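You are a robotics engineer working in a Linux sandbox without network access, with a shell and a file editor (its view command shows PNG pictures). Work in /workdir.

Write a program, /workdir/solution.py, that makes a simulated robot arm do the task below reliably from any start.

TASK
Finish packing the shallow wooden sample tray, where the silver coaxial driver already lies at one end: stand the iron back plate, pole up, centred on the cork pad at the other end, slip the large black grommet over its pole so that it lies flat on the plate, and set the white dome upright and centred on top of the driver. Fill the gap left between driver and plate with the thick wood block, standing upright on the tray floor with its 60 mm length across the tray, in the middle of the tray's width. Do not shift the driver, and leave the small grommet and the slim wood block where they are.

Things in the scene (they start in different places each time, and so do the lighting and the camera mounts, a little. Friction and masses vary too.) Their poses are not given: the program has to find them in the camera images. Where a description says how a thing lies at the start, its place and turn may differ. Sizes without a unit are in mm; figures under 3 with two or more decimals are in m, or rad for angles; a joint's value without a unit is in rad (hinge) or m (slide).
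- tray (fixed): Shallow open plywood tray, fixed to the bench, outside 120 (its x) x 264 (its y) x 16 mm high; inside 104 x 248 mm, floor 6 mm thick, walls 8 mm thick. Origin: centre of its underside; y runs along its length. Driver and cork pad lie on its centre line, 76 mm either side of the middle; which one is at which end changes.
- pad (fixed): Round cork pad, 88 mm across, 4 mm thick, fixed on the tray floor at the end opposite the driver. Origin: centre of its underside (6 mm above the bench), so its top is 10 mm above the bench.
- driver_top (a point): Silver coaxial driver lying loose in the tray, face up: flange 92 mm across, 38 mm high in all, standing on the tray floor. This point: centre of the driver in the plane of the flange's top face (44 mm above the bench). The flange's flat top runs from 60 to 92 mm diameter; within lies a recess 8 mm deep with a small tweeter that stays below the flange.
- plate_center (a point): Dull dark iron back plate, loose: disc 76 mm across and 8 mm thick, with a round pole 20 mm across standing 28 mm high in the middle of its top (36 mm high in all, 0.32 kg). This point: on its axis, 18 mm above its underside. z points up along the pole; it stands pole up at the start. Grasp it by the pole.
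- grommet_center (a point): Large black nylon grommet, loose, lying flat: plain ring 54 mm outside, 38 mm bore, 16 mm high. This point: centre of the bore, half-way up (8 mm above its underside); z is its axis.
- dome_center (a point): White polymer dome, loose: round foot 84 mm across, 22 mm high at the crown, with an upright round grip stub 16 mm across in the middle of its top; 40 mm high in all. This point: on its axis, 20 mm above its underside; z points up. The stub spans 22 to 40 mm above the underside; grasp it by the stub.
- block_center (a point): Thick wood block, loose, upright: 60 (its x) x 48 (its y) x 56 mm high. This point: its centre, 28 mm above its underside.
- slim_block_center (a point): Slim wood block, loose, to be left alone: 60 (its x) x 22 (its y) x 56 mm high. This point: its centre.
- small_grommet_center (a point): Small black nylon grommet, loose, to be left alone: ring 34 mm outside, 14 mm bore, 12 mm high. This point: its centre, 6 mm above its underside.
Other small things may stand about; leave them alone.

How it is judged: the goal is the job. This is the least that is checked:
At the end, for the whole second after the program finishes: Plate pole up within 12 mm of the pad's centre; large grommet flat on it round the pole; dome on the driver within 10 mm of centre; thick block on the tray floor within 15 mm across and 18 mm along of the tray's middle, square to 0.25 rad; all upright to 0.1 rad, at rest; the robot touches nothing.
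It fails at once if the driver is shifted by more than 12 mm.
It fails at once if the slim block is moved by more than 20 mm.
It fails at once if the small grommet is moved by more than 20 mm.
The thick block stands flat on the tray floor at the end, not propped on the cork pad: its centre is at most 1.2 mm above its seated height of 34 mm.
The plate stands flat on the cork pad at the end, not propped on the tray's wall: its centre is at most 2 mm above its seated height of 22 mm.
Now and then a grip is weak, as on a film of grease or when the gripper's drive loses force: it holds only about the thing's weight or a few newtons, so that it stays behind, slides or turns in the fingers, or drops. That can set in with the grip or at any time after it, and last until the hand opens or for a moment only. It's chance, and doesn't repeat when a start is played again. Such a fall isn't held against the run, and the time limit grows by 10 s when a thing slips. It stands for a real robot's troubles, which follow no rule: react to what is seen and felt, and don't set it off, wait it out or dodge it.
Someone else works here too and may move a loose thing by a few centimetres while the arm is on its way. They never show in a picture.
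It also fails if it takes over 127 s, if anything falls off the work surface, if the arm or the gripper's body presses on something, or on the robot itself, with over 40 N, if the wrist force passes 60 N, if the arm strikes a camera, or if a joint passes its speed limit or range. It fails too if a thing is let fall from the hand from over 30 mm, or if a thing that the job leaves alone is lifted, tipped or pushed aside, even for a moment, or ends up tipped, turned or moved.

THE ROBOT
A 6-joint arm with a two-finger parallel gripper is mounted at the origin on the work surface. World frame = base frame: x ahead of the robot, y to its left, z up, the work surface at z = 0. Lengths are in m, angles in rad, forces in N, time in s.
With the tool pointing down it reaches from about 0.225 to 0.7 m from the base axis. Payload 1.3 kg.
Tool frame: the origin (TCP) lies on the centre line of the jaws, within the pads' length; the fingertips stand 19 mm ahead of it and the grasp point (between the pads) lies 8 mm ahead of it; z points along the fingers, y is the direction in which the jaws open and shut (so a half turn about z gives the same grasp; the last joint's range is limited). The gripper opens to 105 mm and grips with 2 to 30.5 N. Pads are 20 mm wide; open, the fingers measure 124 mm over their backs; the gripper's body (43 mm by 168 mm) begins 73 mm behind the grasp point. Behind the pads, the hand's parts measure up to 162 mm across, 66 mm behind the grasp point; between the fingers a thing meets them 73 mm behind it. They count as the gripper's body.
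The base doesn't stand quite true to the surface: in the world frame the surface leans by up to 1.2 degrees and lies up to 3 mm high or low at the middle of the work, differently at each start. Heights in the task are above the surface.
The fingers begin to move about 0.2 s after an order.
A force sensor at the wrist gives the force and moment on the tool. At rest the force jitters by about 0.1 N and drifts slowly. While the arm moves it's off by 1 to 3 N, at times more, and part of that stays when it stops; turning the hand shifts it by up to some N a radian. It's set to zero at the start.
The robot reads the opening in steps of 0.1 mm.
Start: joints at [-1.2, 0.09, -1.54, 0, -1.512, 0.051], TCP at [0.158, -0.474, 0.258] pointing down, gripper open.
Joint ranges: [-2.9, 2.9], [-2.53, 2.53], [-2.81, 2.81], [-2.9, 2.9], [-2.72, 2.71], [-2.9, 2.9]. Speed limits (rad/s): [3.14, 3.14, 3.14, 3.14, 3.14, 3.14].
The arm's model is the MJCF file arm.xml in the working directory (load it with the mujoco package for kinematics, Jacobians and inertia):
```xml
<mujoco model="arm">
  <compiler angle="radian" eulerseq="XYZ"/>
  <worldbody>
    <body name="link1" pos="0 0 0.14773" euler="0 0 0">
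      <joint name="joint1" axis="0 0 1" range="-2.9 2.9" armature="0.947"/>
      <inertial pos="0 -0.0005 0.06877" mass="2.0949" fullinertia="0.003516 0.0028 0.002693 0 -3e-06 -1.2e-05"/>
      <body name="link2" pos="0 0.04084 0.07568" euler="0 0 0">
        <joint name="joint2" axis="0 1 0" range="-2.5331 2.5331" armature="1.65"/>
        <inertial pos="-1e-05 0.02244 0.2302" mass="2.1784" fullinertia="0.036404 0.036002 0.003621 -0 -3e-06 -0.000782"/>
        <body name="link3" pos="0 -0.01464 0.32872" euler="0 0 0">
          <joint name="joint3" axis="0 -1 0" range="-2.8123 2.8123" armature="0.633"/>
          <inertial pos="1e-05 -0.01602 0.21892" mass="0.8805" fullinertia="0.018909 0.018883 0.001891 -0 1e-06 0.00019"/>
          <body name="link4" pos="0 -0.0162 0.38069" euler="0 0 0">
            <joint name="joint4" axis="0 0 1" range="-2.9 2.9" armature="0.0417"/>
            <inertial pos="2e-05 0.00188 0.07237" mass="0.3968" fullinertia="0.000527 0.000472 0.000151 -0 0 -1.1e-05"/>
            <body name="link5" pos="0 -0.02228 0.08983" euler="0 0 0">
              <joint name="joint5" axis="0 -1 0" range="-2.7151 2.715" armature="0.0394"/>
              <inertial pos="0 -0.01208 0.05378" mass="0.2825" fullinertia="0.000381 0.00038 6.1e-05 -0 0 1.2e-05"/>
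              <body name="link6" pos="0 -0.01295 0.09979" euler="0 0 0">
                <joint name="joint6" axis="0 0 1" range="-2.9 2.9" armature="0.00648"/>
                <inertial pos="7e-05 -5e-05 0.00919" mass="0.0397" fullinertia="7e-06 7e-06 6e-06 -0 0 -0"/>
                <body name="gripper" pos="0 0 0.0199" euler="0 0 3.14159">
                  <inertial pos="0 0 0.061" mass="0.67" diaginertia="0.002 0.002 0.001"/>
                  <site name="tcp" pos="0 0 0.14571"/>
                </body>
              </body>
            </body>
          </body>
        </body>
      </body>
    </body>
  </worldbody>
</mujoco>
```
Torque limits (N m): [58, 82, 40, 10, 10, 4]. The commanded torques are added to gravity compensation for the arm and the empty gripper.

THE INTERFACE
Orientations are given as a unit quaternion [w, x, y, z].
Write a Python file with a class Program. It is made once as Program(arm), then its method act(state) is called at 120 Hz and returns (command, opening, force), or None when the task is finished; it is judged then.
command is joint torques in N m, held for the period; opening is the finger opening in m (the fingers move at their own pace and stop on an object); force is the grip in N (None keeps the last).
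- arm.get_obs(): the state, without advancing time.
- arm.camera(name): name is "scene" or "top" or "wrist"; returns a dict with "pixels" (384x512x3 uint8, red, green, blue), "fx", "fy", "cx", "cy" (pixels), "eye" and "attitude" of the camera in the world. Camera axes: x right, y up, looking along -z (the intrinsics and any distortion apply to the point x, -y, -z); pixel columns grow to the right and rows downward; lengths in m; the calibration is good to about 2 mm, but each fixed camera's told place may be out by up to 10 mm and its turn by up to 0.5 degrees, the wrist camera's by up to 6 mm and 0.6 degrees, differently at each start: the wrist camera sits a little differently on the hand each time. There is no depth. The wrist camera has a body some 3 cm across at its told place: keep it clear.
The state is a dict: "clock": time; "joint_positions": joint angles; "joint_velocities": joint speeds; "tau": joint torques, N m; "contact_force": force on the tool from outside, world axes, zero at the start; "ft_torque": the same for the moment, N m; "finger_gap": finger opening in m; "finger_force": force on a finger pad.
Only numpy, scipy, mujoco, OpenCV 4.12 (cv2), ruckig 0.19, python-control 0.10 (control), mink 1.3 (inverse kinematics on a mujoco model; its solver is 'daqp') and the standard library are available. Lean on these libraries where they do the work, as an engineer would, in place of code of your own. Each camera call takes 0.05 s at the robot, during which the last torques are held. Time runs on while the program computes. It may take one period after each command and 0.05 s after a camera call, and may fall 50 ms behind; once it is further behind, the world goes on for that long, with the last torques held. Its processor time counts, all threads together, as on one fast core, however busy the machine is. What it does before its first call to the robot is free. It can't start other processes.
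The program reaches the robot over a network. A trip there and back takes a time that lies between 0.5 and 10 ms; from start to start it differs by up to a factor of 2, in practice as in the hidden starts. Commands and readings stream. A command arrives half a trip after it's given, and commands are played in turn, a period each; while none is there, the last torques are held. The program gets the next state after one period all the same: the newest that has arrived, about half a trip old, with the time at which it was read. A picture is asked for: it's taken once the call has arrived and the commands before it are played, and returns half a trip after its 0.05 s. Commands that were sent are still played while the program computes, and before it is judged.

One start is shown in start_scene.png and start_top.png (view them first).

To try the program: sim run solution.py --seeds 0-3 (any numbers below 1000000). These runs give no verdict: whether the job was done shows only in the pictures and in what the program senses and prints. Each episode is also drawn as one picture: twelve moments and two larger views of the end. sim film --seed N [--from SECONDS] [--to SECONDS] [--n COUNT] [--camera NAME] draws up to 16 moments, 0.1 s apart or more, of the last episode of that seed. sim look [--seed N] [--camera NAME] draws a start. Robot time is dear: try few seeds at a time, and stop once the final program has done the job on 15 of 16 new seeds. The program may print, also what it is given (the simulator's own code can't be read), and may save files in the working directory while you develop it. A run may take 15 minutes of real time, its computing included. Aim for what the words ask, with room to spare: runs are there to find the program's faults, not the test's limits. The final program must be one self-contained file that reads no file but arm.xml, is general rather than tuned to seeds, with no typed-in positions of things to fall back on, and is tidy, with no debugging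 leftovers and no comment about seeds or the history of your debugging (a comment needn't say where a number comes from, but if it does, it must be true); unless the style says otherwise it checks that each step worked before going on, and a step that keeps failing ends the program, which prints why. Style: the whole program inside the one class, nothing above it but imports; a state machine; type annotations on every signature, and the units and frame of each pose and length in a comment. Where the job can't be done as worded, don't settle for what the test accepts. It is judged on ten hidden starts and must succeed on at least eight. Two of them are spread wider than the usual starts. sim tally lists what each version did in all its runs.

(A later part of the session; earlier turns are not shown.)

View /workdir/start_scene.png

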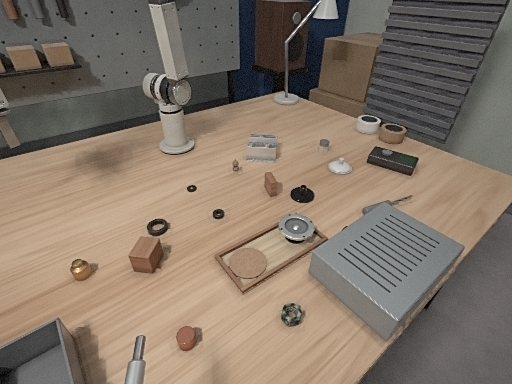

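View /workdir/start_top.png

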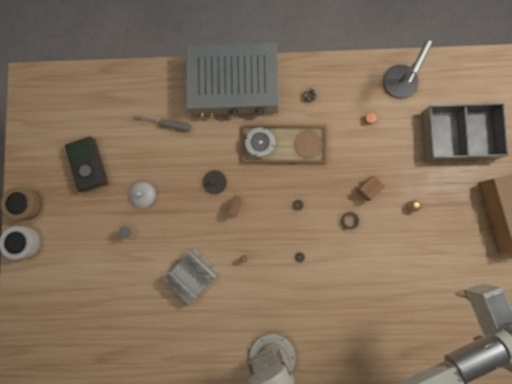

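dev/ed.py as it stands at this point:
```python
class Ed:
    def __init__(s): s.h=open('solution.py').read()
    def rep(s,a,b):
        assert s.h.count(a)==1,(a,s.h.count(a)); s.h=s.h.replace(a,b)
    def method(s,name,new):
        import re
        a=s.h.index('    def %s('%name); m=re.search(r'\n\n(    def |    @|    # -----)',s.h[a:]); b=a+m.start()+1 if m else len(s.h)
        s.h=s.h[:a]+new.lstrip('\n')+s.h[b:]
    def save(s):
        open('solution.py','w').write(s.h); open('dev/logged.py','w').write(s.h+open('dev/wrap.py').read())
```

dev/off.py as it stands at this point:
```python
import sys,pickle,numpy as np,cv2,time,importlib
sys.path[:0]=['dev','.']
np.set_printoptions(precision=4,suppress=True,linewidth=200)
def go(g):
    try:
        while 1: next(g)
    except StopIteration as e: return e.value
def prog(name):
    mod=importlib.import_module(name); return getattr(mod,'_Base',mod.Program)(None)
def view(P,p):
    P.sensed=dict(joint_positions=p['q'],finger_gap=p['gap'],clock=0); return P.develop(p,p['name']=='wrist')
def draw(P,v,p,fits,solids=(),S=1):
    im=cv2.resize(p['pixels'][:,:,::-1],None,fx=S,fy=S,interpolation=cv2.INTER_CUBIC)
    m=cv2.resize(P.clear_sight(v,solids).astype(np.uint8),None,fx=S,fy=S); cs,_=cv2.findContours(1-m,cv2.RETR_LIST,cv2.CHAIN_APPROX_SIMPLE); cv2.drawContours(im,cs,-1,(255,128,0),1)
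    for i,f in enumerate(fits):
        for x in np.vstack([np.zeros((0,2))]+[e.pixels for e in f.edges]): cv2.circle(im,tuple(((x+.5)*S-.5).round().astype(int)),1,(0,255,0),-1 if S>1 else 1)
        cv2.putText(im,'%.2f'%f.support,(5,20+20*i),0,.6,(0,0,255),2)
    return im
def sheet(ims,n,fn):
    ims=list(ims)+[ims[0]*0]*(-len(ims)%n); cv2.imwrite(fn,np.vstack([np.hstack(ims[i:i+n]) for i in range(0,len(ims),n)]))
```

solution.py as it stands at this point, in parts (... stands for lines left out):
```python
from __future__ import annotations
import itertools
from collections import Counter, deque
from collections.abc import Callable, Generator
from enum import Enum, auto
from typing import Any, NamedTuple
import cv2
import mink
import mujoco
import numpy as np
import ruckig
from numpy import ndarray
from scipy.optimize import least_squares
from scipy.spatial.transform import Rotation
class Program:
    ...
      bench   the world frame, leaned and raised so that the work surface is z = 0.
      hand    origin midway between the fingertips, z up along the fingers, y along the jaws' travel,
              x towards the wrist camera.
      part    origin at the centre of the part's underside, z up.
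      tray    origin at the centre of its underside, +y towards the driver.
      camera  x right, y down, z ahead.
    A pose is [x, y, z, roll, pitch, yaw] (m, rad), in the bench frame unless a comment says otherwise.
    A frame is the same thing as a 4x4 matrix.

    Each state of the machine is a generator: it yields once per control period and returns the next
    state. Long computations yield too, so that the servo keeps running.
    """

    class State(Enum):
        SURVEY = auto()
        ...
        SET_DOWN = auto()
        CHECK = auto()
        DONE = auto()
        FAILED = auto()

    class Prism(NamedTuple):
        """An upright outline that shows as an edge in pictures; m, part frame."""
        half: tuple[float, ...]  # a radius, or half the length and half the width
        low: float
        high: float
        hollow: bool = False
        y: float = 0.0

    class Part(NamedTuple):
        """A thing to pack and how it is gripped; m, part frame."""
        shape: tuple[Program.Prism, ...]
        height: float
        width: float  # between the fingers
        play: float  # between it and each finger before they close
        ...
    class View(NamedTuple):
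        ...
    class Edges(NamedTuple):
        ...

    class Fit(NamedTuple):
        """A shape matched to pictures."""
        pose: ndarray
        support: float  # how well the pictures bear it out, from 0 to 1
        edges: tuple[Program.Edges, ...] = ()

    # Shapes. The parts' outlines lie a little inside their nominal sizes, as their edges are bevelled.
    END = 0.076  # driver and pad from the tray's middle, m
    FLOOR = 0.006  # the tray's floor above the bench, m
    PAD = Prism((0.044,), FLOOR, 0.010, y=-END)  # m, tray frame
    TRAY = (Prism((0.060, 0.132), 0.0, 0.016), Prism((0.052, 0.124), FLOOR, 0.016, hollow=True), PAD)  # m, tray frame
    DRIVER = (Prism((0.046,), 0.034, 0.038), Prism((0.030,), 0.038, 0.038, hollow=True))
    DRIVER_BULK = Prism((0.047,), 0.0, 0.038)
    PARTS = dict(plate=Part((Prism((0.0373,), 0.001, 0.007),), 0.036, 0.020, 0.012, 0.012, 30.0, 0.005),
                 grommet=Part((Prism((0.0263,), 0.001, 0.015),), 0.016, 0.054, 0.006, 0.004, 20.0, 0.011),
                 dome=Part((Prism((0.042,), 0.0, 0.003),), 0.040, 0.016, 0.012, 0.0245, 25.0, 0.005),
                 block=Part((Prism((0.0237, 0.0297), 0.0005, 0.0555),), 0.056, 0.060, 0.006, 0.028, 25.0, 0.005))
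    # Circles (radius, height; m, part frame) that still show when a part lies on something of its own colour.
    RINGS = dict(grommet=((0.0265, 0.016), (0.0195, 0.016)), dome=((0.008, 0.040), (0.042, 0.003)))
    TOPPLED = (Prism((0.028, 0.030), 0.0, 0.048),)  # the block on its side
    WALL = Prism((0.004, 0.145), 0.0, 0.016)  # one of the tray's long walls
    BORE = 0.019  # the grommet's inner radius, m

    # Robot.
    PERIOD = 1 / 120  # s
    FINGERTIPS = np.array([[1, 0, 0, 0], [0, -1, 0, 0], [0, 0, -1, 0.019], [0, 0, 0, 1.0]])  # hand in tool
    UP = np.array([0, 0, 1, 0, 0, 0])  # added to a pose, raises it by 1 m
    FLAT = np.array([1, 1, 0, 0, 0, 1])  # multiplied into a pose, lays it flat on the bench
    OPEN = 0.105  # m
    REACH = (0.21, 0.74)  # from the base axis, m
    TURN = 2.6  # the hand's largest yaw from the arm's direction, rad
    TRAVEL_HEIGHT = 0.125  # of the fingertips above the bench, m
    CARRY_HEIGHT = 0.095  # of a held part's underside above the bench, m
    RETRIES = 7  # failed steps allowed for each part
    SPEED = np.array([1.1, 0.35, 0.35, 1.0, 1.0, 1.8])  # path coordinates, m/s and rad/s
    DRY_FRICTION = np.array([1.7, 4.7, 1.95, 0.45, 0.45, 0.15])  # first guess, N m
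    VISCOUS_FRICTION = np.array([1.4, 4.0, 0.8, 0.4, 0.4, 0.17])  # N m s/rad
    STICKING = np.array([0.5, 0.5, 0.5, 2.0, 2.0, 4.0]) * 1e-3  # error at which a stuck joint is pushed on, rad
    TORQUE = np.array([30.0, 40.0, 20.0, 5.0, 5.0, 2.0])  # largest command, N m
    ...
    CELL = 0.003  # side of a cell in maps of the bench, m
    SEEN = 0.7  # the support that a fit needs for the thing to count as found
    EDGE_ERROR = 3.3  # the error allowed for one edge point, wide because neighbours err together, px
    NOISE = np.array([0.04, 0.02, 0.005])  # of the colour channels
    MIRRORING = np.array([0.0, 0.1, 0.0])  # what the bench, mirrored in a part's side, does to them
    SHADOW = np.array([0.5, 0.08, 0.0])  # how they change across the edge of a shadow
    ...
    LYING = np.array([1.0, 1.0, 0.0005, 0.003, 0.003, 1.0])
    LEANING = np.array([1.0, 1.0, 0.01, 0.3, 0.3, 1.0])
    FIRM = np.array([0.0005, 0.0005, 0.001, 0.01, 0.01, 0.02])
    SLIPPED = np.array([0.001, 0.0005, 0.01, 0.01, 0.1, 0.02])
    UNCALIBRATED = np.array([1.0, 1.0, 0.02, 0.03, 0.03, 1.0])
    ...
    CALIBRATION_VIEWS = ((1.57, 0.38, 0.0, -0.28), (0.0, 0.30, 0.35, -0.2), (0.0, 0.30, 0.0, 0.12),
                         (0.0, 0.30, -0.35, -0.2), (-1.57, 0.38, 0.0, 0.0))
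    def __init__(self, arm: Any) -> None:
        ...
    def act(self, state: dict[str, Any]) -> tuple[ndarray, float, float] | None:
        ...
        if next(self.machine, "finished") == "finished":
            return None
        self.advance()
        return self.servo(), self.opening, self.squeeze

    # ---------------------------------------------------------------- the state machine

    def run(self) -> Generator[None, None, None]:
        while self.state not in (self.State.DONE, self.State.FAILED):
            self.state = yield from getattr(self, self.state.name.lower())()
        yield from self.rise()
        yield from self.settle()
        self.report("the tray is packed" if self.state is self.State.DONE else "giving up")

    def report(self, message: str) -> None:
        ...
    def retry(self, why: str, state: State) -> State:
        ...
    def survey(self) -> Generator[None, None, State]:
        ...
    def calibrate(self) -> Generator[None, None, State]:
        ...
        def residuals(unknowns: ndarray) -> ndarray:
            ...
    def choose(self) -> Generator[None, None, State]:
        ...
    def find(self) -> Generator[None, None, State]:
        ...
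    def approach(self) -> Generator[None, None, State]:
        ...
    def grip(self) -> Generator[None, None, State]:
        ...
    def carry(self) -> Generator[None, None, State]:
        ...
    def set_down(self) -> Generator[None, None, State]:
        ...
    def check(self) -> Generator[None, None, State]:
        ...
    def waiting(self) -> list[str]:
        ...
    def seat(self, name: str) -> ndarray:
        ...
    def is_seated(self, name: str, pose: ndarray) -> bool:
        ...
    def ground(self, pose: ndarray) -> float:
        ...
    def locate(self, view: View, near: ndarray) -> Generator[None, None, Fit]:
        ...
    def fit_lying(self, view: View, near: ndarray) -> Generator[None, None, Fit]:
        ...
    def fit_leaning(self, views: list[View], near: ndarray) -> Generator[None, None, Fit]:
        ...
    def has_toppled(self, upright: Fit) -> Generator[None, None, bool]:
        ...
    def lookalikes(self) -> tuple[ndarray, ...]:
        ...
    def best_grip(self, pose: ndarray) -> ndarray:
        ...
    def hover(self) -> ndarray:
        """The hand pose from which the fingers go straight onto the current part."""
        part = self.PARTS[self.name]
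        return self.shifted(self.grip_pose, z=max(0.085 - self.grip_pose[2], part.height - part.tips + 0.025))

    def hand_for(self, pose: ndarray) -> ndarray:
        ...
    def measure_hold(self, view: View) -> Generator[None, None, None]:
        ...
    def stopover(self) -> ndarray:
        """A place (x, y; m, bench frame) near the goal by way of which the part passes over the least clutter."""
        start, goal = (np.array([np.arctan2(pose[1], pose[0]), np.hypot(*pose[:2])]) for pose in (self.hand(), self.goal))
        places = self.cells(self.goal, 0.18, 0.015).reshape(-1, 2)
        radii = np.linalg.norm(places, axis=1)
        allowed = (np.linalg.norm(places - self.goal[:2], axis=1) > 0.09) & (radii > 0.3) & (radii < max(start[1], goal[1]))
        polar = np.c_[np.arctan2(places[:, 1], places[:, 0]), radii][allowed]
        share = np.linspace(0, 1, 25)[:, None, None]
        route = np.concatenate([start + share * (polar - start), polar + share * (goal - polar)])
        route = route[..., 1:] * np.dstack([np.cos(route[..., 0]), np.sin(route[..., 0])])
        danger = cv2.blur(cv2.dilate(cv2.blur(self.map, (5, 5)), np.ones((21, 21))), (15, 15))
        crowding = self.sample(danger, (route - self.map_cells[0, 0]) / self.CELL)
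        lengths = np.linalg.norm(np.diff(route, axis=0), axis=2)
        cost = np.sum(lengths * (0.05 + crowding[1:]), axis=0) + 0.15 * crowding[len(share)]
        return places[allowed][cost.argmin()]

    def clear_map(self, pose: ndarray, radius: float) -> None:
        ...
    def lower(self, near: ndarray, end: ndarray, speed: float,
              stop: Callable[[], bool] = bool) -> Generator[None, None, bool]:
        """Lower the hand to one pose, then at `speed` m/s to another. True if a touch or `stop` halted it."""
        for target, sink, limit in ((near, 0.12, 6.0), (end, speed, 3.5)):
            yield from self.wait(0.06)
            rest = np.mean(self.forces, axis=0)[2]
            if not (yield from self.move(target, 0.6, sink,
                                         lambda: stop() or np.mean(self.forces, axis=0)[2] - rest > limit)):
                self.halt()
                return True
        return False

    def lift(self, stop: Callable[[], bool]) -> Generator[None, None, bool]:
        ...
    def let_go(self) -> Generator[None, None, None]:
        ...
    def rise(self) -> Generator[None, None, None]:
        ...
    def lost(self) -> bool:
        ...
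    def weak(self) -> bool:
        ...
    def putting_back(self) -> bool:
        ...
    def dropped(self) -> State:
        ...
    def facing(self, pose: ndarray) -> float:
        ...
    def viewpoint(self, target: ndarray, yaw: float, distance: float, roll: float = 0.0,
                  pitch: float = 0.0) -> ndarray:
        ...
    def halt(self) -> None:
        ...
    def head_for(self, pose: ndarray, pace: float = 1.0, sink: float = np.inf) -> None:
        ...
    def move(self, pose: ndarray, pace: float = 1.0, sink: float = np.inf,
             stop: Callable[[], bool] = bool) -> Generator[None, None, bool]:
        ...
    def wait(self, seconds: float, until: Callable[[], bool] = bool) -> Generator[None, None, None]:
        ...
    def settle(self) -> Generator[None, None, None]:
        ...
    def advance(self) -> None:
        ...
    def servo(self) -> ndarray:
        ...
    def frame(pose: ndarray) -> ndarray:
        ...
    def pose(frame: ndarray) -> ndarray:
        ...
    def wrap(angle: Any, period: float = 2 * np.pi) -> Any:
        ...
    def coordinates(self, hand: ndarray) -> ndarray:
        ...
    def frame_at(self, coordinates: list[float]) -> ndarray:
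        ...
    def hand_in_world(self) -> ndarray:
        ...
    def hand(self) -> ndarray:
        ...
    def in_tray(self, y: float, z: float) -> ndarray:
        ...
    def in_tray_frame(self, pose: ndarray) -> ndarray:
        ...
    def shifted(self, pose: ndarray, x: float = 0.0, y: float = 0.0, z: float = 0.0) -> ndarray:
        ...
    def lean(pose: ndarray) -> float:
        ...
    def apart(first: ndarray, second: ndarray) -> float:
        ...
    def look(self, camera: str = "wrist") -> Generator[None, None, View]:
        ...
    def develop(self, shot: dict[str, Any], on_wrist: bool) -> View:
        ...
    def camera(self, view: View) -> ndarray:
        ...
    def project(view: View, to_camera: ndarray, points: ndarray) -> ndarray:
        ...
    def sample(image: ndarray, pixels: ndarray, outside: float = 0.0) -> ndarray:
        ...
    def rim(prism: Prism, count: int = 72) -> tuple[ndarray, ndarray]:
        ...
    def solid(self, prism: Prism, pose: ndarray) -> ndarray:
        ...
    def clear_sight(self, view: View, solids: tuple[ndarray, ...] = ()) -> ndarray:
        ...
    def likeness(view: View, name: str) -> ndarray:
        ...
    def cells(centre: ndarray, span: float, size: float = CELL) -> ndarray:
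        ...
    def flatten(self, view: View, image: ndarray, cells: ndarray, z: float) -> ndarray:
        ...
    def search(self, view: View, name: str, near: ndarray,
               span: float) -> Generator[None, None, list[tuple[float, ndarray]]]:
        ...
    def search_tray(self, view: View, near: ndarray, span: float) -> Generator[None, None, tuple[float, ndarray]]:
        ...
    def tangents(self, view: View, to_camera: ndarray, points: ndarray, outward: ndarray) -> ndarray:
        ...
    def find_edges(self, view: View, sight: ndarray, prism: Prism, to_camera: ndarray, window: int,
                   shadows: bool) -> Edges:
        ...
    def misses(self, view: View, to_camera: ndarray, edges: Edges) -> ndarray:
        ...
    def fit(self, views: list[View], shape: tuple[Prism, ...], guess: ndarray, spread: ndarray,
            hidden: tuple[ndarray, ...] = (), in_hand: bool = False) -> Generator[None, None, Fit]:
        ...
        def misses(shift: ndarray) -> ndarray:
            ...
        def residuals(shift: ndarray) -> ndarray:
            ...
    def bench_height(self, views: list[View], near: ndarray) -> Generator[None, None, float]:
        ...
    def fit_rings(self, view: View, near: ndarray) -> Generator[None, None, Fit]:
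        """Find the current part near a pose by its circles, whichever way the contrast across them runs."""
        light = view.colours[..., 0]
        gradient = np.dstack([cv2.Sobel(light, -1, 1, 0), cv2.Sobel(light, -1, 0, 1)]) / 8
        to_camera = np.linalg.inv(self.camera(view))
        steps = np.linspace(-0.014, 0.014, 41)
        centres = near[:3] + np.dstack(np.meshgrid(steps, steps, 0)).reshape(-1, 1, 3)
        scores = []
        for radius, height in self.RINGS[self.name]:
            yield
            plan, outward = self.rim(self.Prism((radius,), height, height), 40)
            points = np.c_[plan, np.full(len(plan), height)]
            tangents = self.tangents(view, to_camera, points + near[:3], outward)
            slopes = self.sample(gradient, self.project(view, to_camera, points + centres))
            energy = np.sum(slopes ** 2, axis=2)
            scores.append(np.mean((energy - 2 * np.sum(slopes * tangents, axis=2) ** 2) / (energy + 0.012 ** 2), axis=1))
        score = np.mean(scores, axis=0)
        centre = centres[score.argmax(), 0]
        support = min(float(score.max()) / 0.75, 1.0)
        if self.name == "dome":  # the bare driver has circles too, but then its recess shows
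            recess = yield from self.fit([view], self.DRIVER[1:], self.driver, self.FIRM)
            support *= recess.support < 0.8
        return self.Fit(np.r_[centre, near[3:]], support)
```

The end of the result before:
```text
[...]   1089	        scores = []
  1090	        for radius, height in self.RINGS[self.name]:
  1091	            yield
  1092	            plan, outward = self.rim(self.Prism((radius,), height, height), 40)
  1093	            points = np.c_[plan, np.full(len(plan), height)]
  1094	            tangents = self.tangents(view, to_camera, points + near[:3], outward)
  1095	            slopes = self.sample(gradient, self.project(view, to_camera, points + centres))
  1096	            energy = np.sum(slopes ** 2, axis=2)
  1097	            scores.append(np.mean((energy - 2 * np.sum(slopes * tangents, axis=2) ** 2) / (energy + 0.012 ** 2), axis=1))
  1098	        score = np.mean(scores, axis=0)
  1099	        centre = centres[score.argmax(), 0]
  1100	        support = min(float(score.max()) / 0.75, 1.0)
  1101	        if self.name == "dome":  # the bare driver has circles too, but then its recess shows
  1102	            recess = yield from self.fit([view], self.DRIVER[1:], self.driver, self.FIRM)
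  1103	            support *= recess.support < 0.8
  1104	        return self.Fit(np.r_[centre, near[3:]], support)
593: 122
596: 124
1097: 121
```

```bash
cd /workdir; cat > /tmp/p.py <<'E'
import sys,re; sys.path.insert(0,'dev')
from ed import Ed
e=Ed()
a=e.h.index("    PARTS = dict("); b=e.h.index("    # Circles (radius")
e.h=e.h[:a]+'''    PARTS = dict(
        plate=Part((Prism((0.0373,), 0.001, 0.007),),
                   height=0.036, width=0.020, play=0.012, tips=0.012, squeeze=30.0, tolerance=0.005),
        grommet=Part((Prism((0.0263,), 0.001, 0.015),),
                     height=0.016, width=0.054, play=0.006, tips=0.004, squeeze=20.0, tolerance=0.011),
        dome=Part((Prism((0.042,), 0.0, 0.003),),
                  height=0.040, width=0.016, play=0.012, tips=0.0245, squeeze=25.0, tolerance=0.005),
        block=Part((Prism((0.0237, 0.0297), 0.0005, 0.0555),),
                   height=0.056, width=0.060, play=0.006, tips=0.028, squeeze=25.0, tolerance=0.005))
'''+e.h[b:]
e.rep("# Shapes. The parts' outlines lie a little inside their nominal sizes, as their edges are bevelled.","# Shapes; m, part frame. Plate, grommet and block show a little smaller in pictures than their nominal sizes.")
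e.rep("half: tuple[float, ...]  # a radius, or half the length and half the width\n        low: float\n        high: float\n        hollow: bool = False\n        y: float = 0.0\n",
"half: tuple[float, ...]  # a radius, or half its size along x and along y\n        low: float  # z of its foot\n        high: float  # z of its top\n        hollow: bool = False  # whether it is a hole\n        y: float = 0.0  # of its centre\n")
e.rep('''    A frame is the same thing as a 4x4 matrix.
''','''    A frame is the same thing as a 4x4 matrix. A bare number that sets a height, a distance or a
    clearance is in m, along the axes of the pose that it is applied to.
''')
e.rep("(near, 0.12, 6.0)","(near, 0.08, 6.0)")
e.rep("        for target, sink, limit in ((near","        # Each leg: its end pose, its speed (m/s) and the rise in upward force that counts as a touch (N).\n        for target, sink, limit in ((near")
e.rep("max(0.085 - self.grip_pose[2]","max(self.HOVER_HEIGHT - self.grip_pose[2]")
e.rep("    CARRY_HEIGHT =","    HOVER_HEIGHT = 0.095  # of the fingertips above the bench before a grip, m\n    CARRY_HEIGHT =")
e.rep('''        self.report("the tray is packed" if self.state is self.State.DONE else "giving up")
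''','''        if self.state is self.State.DONE:
            errors = (f"{name} {self.apart(self.poses[name], self.seat(name)) * 1000:.1f}" for name in self.PARTS)
            self.report(f"the tray is packed; mm off centre: {', '.join(errors)}")
        else:
            self.report("giving up")
''')
e.rep("    def run(self) -> Generator[None, None, None]:\n",'''    def run(self) -> Generator[None, None, None]:
        """Run the method named after each state in turn, and leave the hand clear of the work."""
''')
e.rep('''            scores.append(np.mean((energy - 2 * np.sum(slopes * tangents, axis=2) ** 2) / (energy + 0.012 ** 2), axis=1))
''','''            along = np.sum(slopes * tangents, axis=2) ** 2
            scores.append(np.mean((energy - 2 * along) / (energy + 0.012 ** 2), axis=1))
''')
e.rep('''        start, goal = (np.array([np.arctan2(pose[1], pose[0]), np.hypot(*pose[:2])]) for pose in (self.hand(), self.goal))
''','''        start, goal = (self.coordinates(self.frame(pose))[:2] for pose in (self.hand(), self.goal))
''')
e.rep('''        allowed = (np.linalg.norm(places - self.goal[:2], axis=1) > 0.09) & (radii > 0.3) & (radii < max(start[1], goal[1]))
''','''        beside_goal = np.linalg.norm(places - self.goal[:2], axis=1) > 0.09
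        allowed = beside_goal & (radii > self.REACH[0] + 0.05) & (radii < max(start[1], goal[1]))
''')
e.save()
E
python /tmp/p.py; awk 'length>120{print NR": "length}' solution.py
cat > dev/fuzz.py <<'E'
from off import *
import ruckig
P=prog('solution'); rng=np.random.default_rng(0); bad=0; n=0
for k in range(6000):
    cur=np.array([rng.uniform(-1,1),rng.uniform(.3,.7),rng.uniform(0,.2),*rng.normal(0,.01,2),rng.uniform(-2,2)])
    P.path.current_position=cur; P.path.current_velocity=P.path.current_acceleration=np.zeros(6)
    try:
      for leg in range(4):
        d=rng.normal(0,1,6)*[.3,.1,.05,.1,.1,.5]*10.**rng.choice([0,0,-2,-4,-8,-15],6)*rng.choice([1,1,1,0])
        P.head_for(P.pose(P.frame_at(np.array(P.path.current_position)+d)),rng.choice([1,.6,.7,.8]),rng.choice([np.inf,.08,.02,.05])); n+=1
        for i in range(rng.choice([5,40,2000])):
            r=P.planner.update(P.path,P.path_step); P.path_step.pass_to_input(P.path)
            if r!=ruckig.Result.Working: break
        if r not in (ruckig.Result.Working,ruckig.Result.Finished): bad+=1; print(r)
    except Exception as ex: bad+=1; print(type(ex),str(ex)[:80].strip())
print(bad,n)
E
python dev/fuzz.py | tail
cat > dev/inject2.py <<'E'


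_Logged=Program
class Program(_Logged):
    def hand_for(s,pose):
        h=super().hand_for(pose)
        if not hasattr(s,'done'): s.done=set()
        if s.refusals>=(2 if s.name=='grommet' else 1): s.done.add(s.name)
        if s.name not in s.done and s.name in('grommet','block','plate'):
            h[:2]+=s.in_tray(.02 if s.name!='plate' else -.016,0)[:2]-s.tray[:2]
        return h
E
cat dev/logged.py dev/inject2.py > dev/inj.py; sim run dev/inj.py --seeds 32
```

```text
565: 122
inp.synchroniza
<class 'ruckig.RuckigError'> [ruckig] error in step 2 in dof: 5 for t sync: 0.000000 input: 
inp.synchroniza
<class 'ruckig.RuckigError'> [ruckig] error in step 2 in dof: 5 for t sync: 0.000000 input: 
inp.synchroniza
<class 'ruckig.RuckigError'> [ruckig] error in step 2 in dof: 5 for t sync: 0.000000 input: 
inp.synchroniza
<class 'ruckig.RuckigError'> [ruckig] error in step 2 in dof: 5 for t sync: 0.000000 input: 
inp.synchroniza
31 23990
seed 32: ran (78.24 s, 4.16 s of it while the program computed)
  peaks (forces smoothed over 0.04 s; joint_speed as a share of its limit): {'wrist_N': 1.6, 'joint_speed': 0.53}
  printed:
       8.1 s  tray: not seen well enough by the wrist camera
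      18.0 s  tray: not seen well enough by the wrist camera
      27.9 s  tray: not seen well enough by the wrist camera
      37.6 s  tray: not seen well enough by the wrist camera
      47.4 s  tray: not seen well enough by the wrist camera
      57.2 s  tray: not seen well enough by the wrist camera
      66.8 s  tray: not seen well enough by the wrist camera
      76.5 s  tray: not seen well enough by the wrist camera
      76.6 s  giving up
    saved data/run_363638.pkl friction [1.7999 4.9306 2.1084 0.4396 0.4707 0.1884]
seed 32 drawn, picture: /workdir/pics/film_17_32.png
1 run
```

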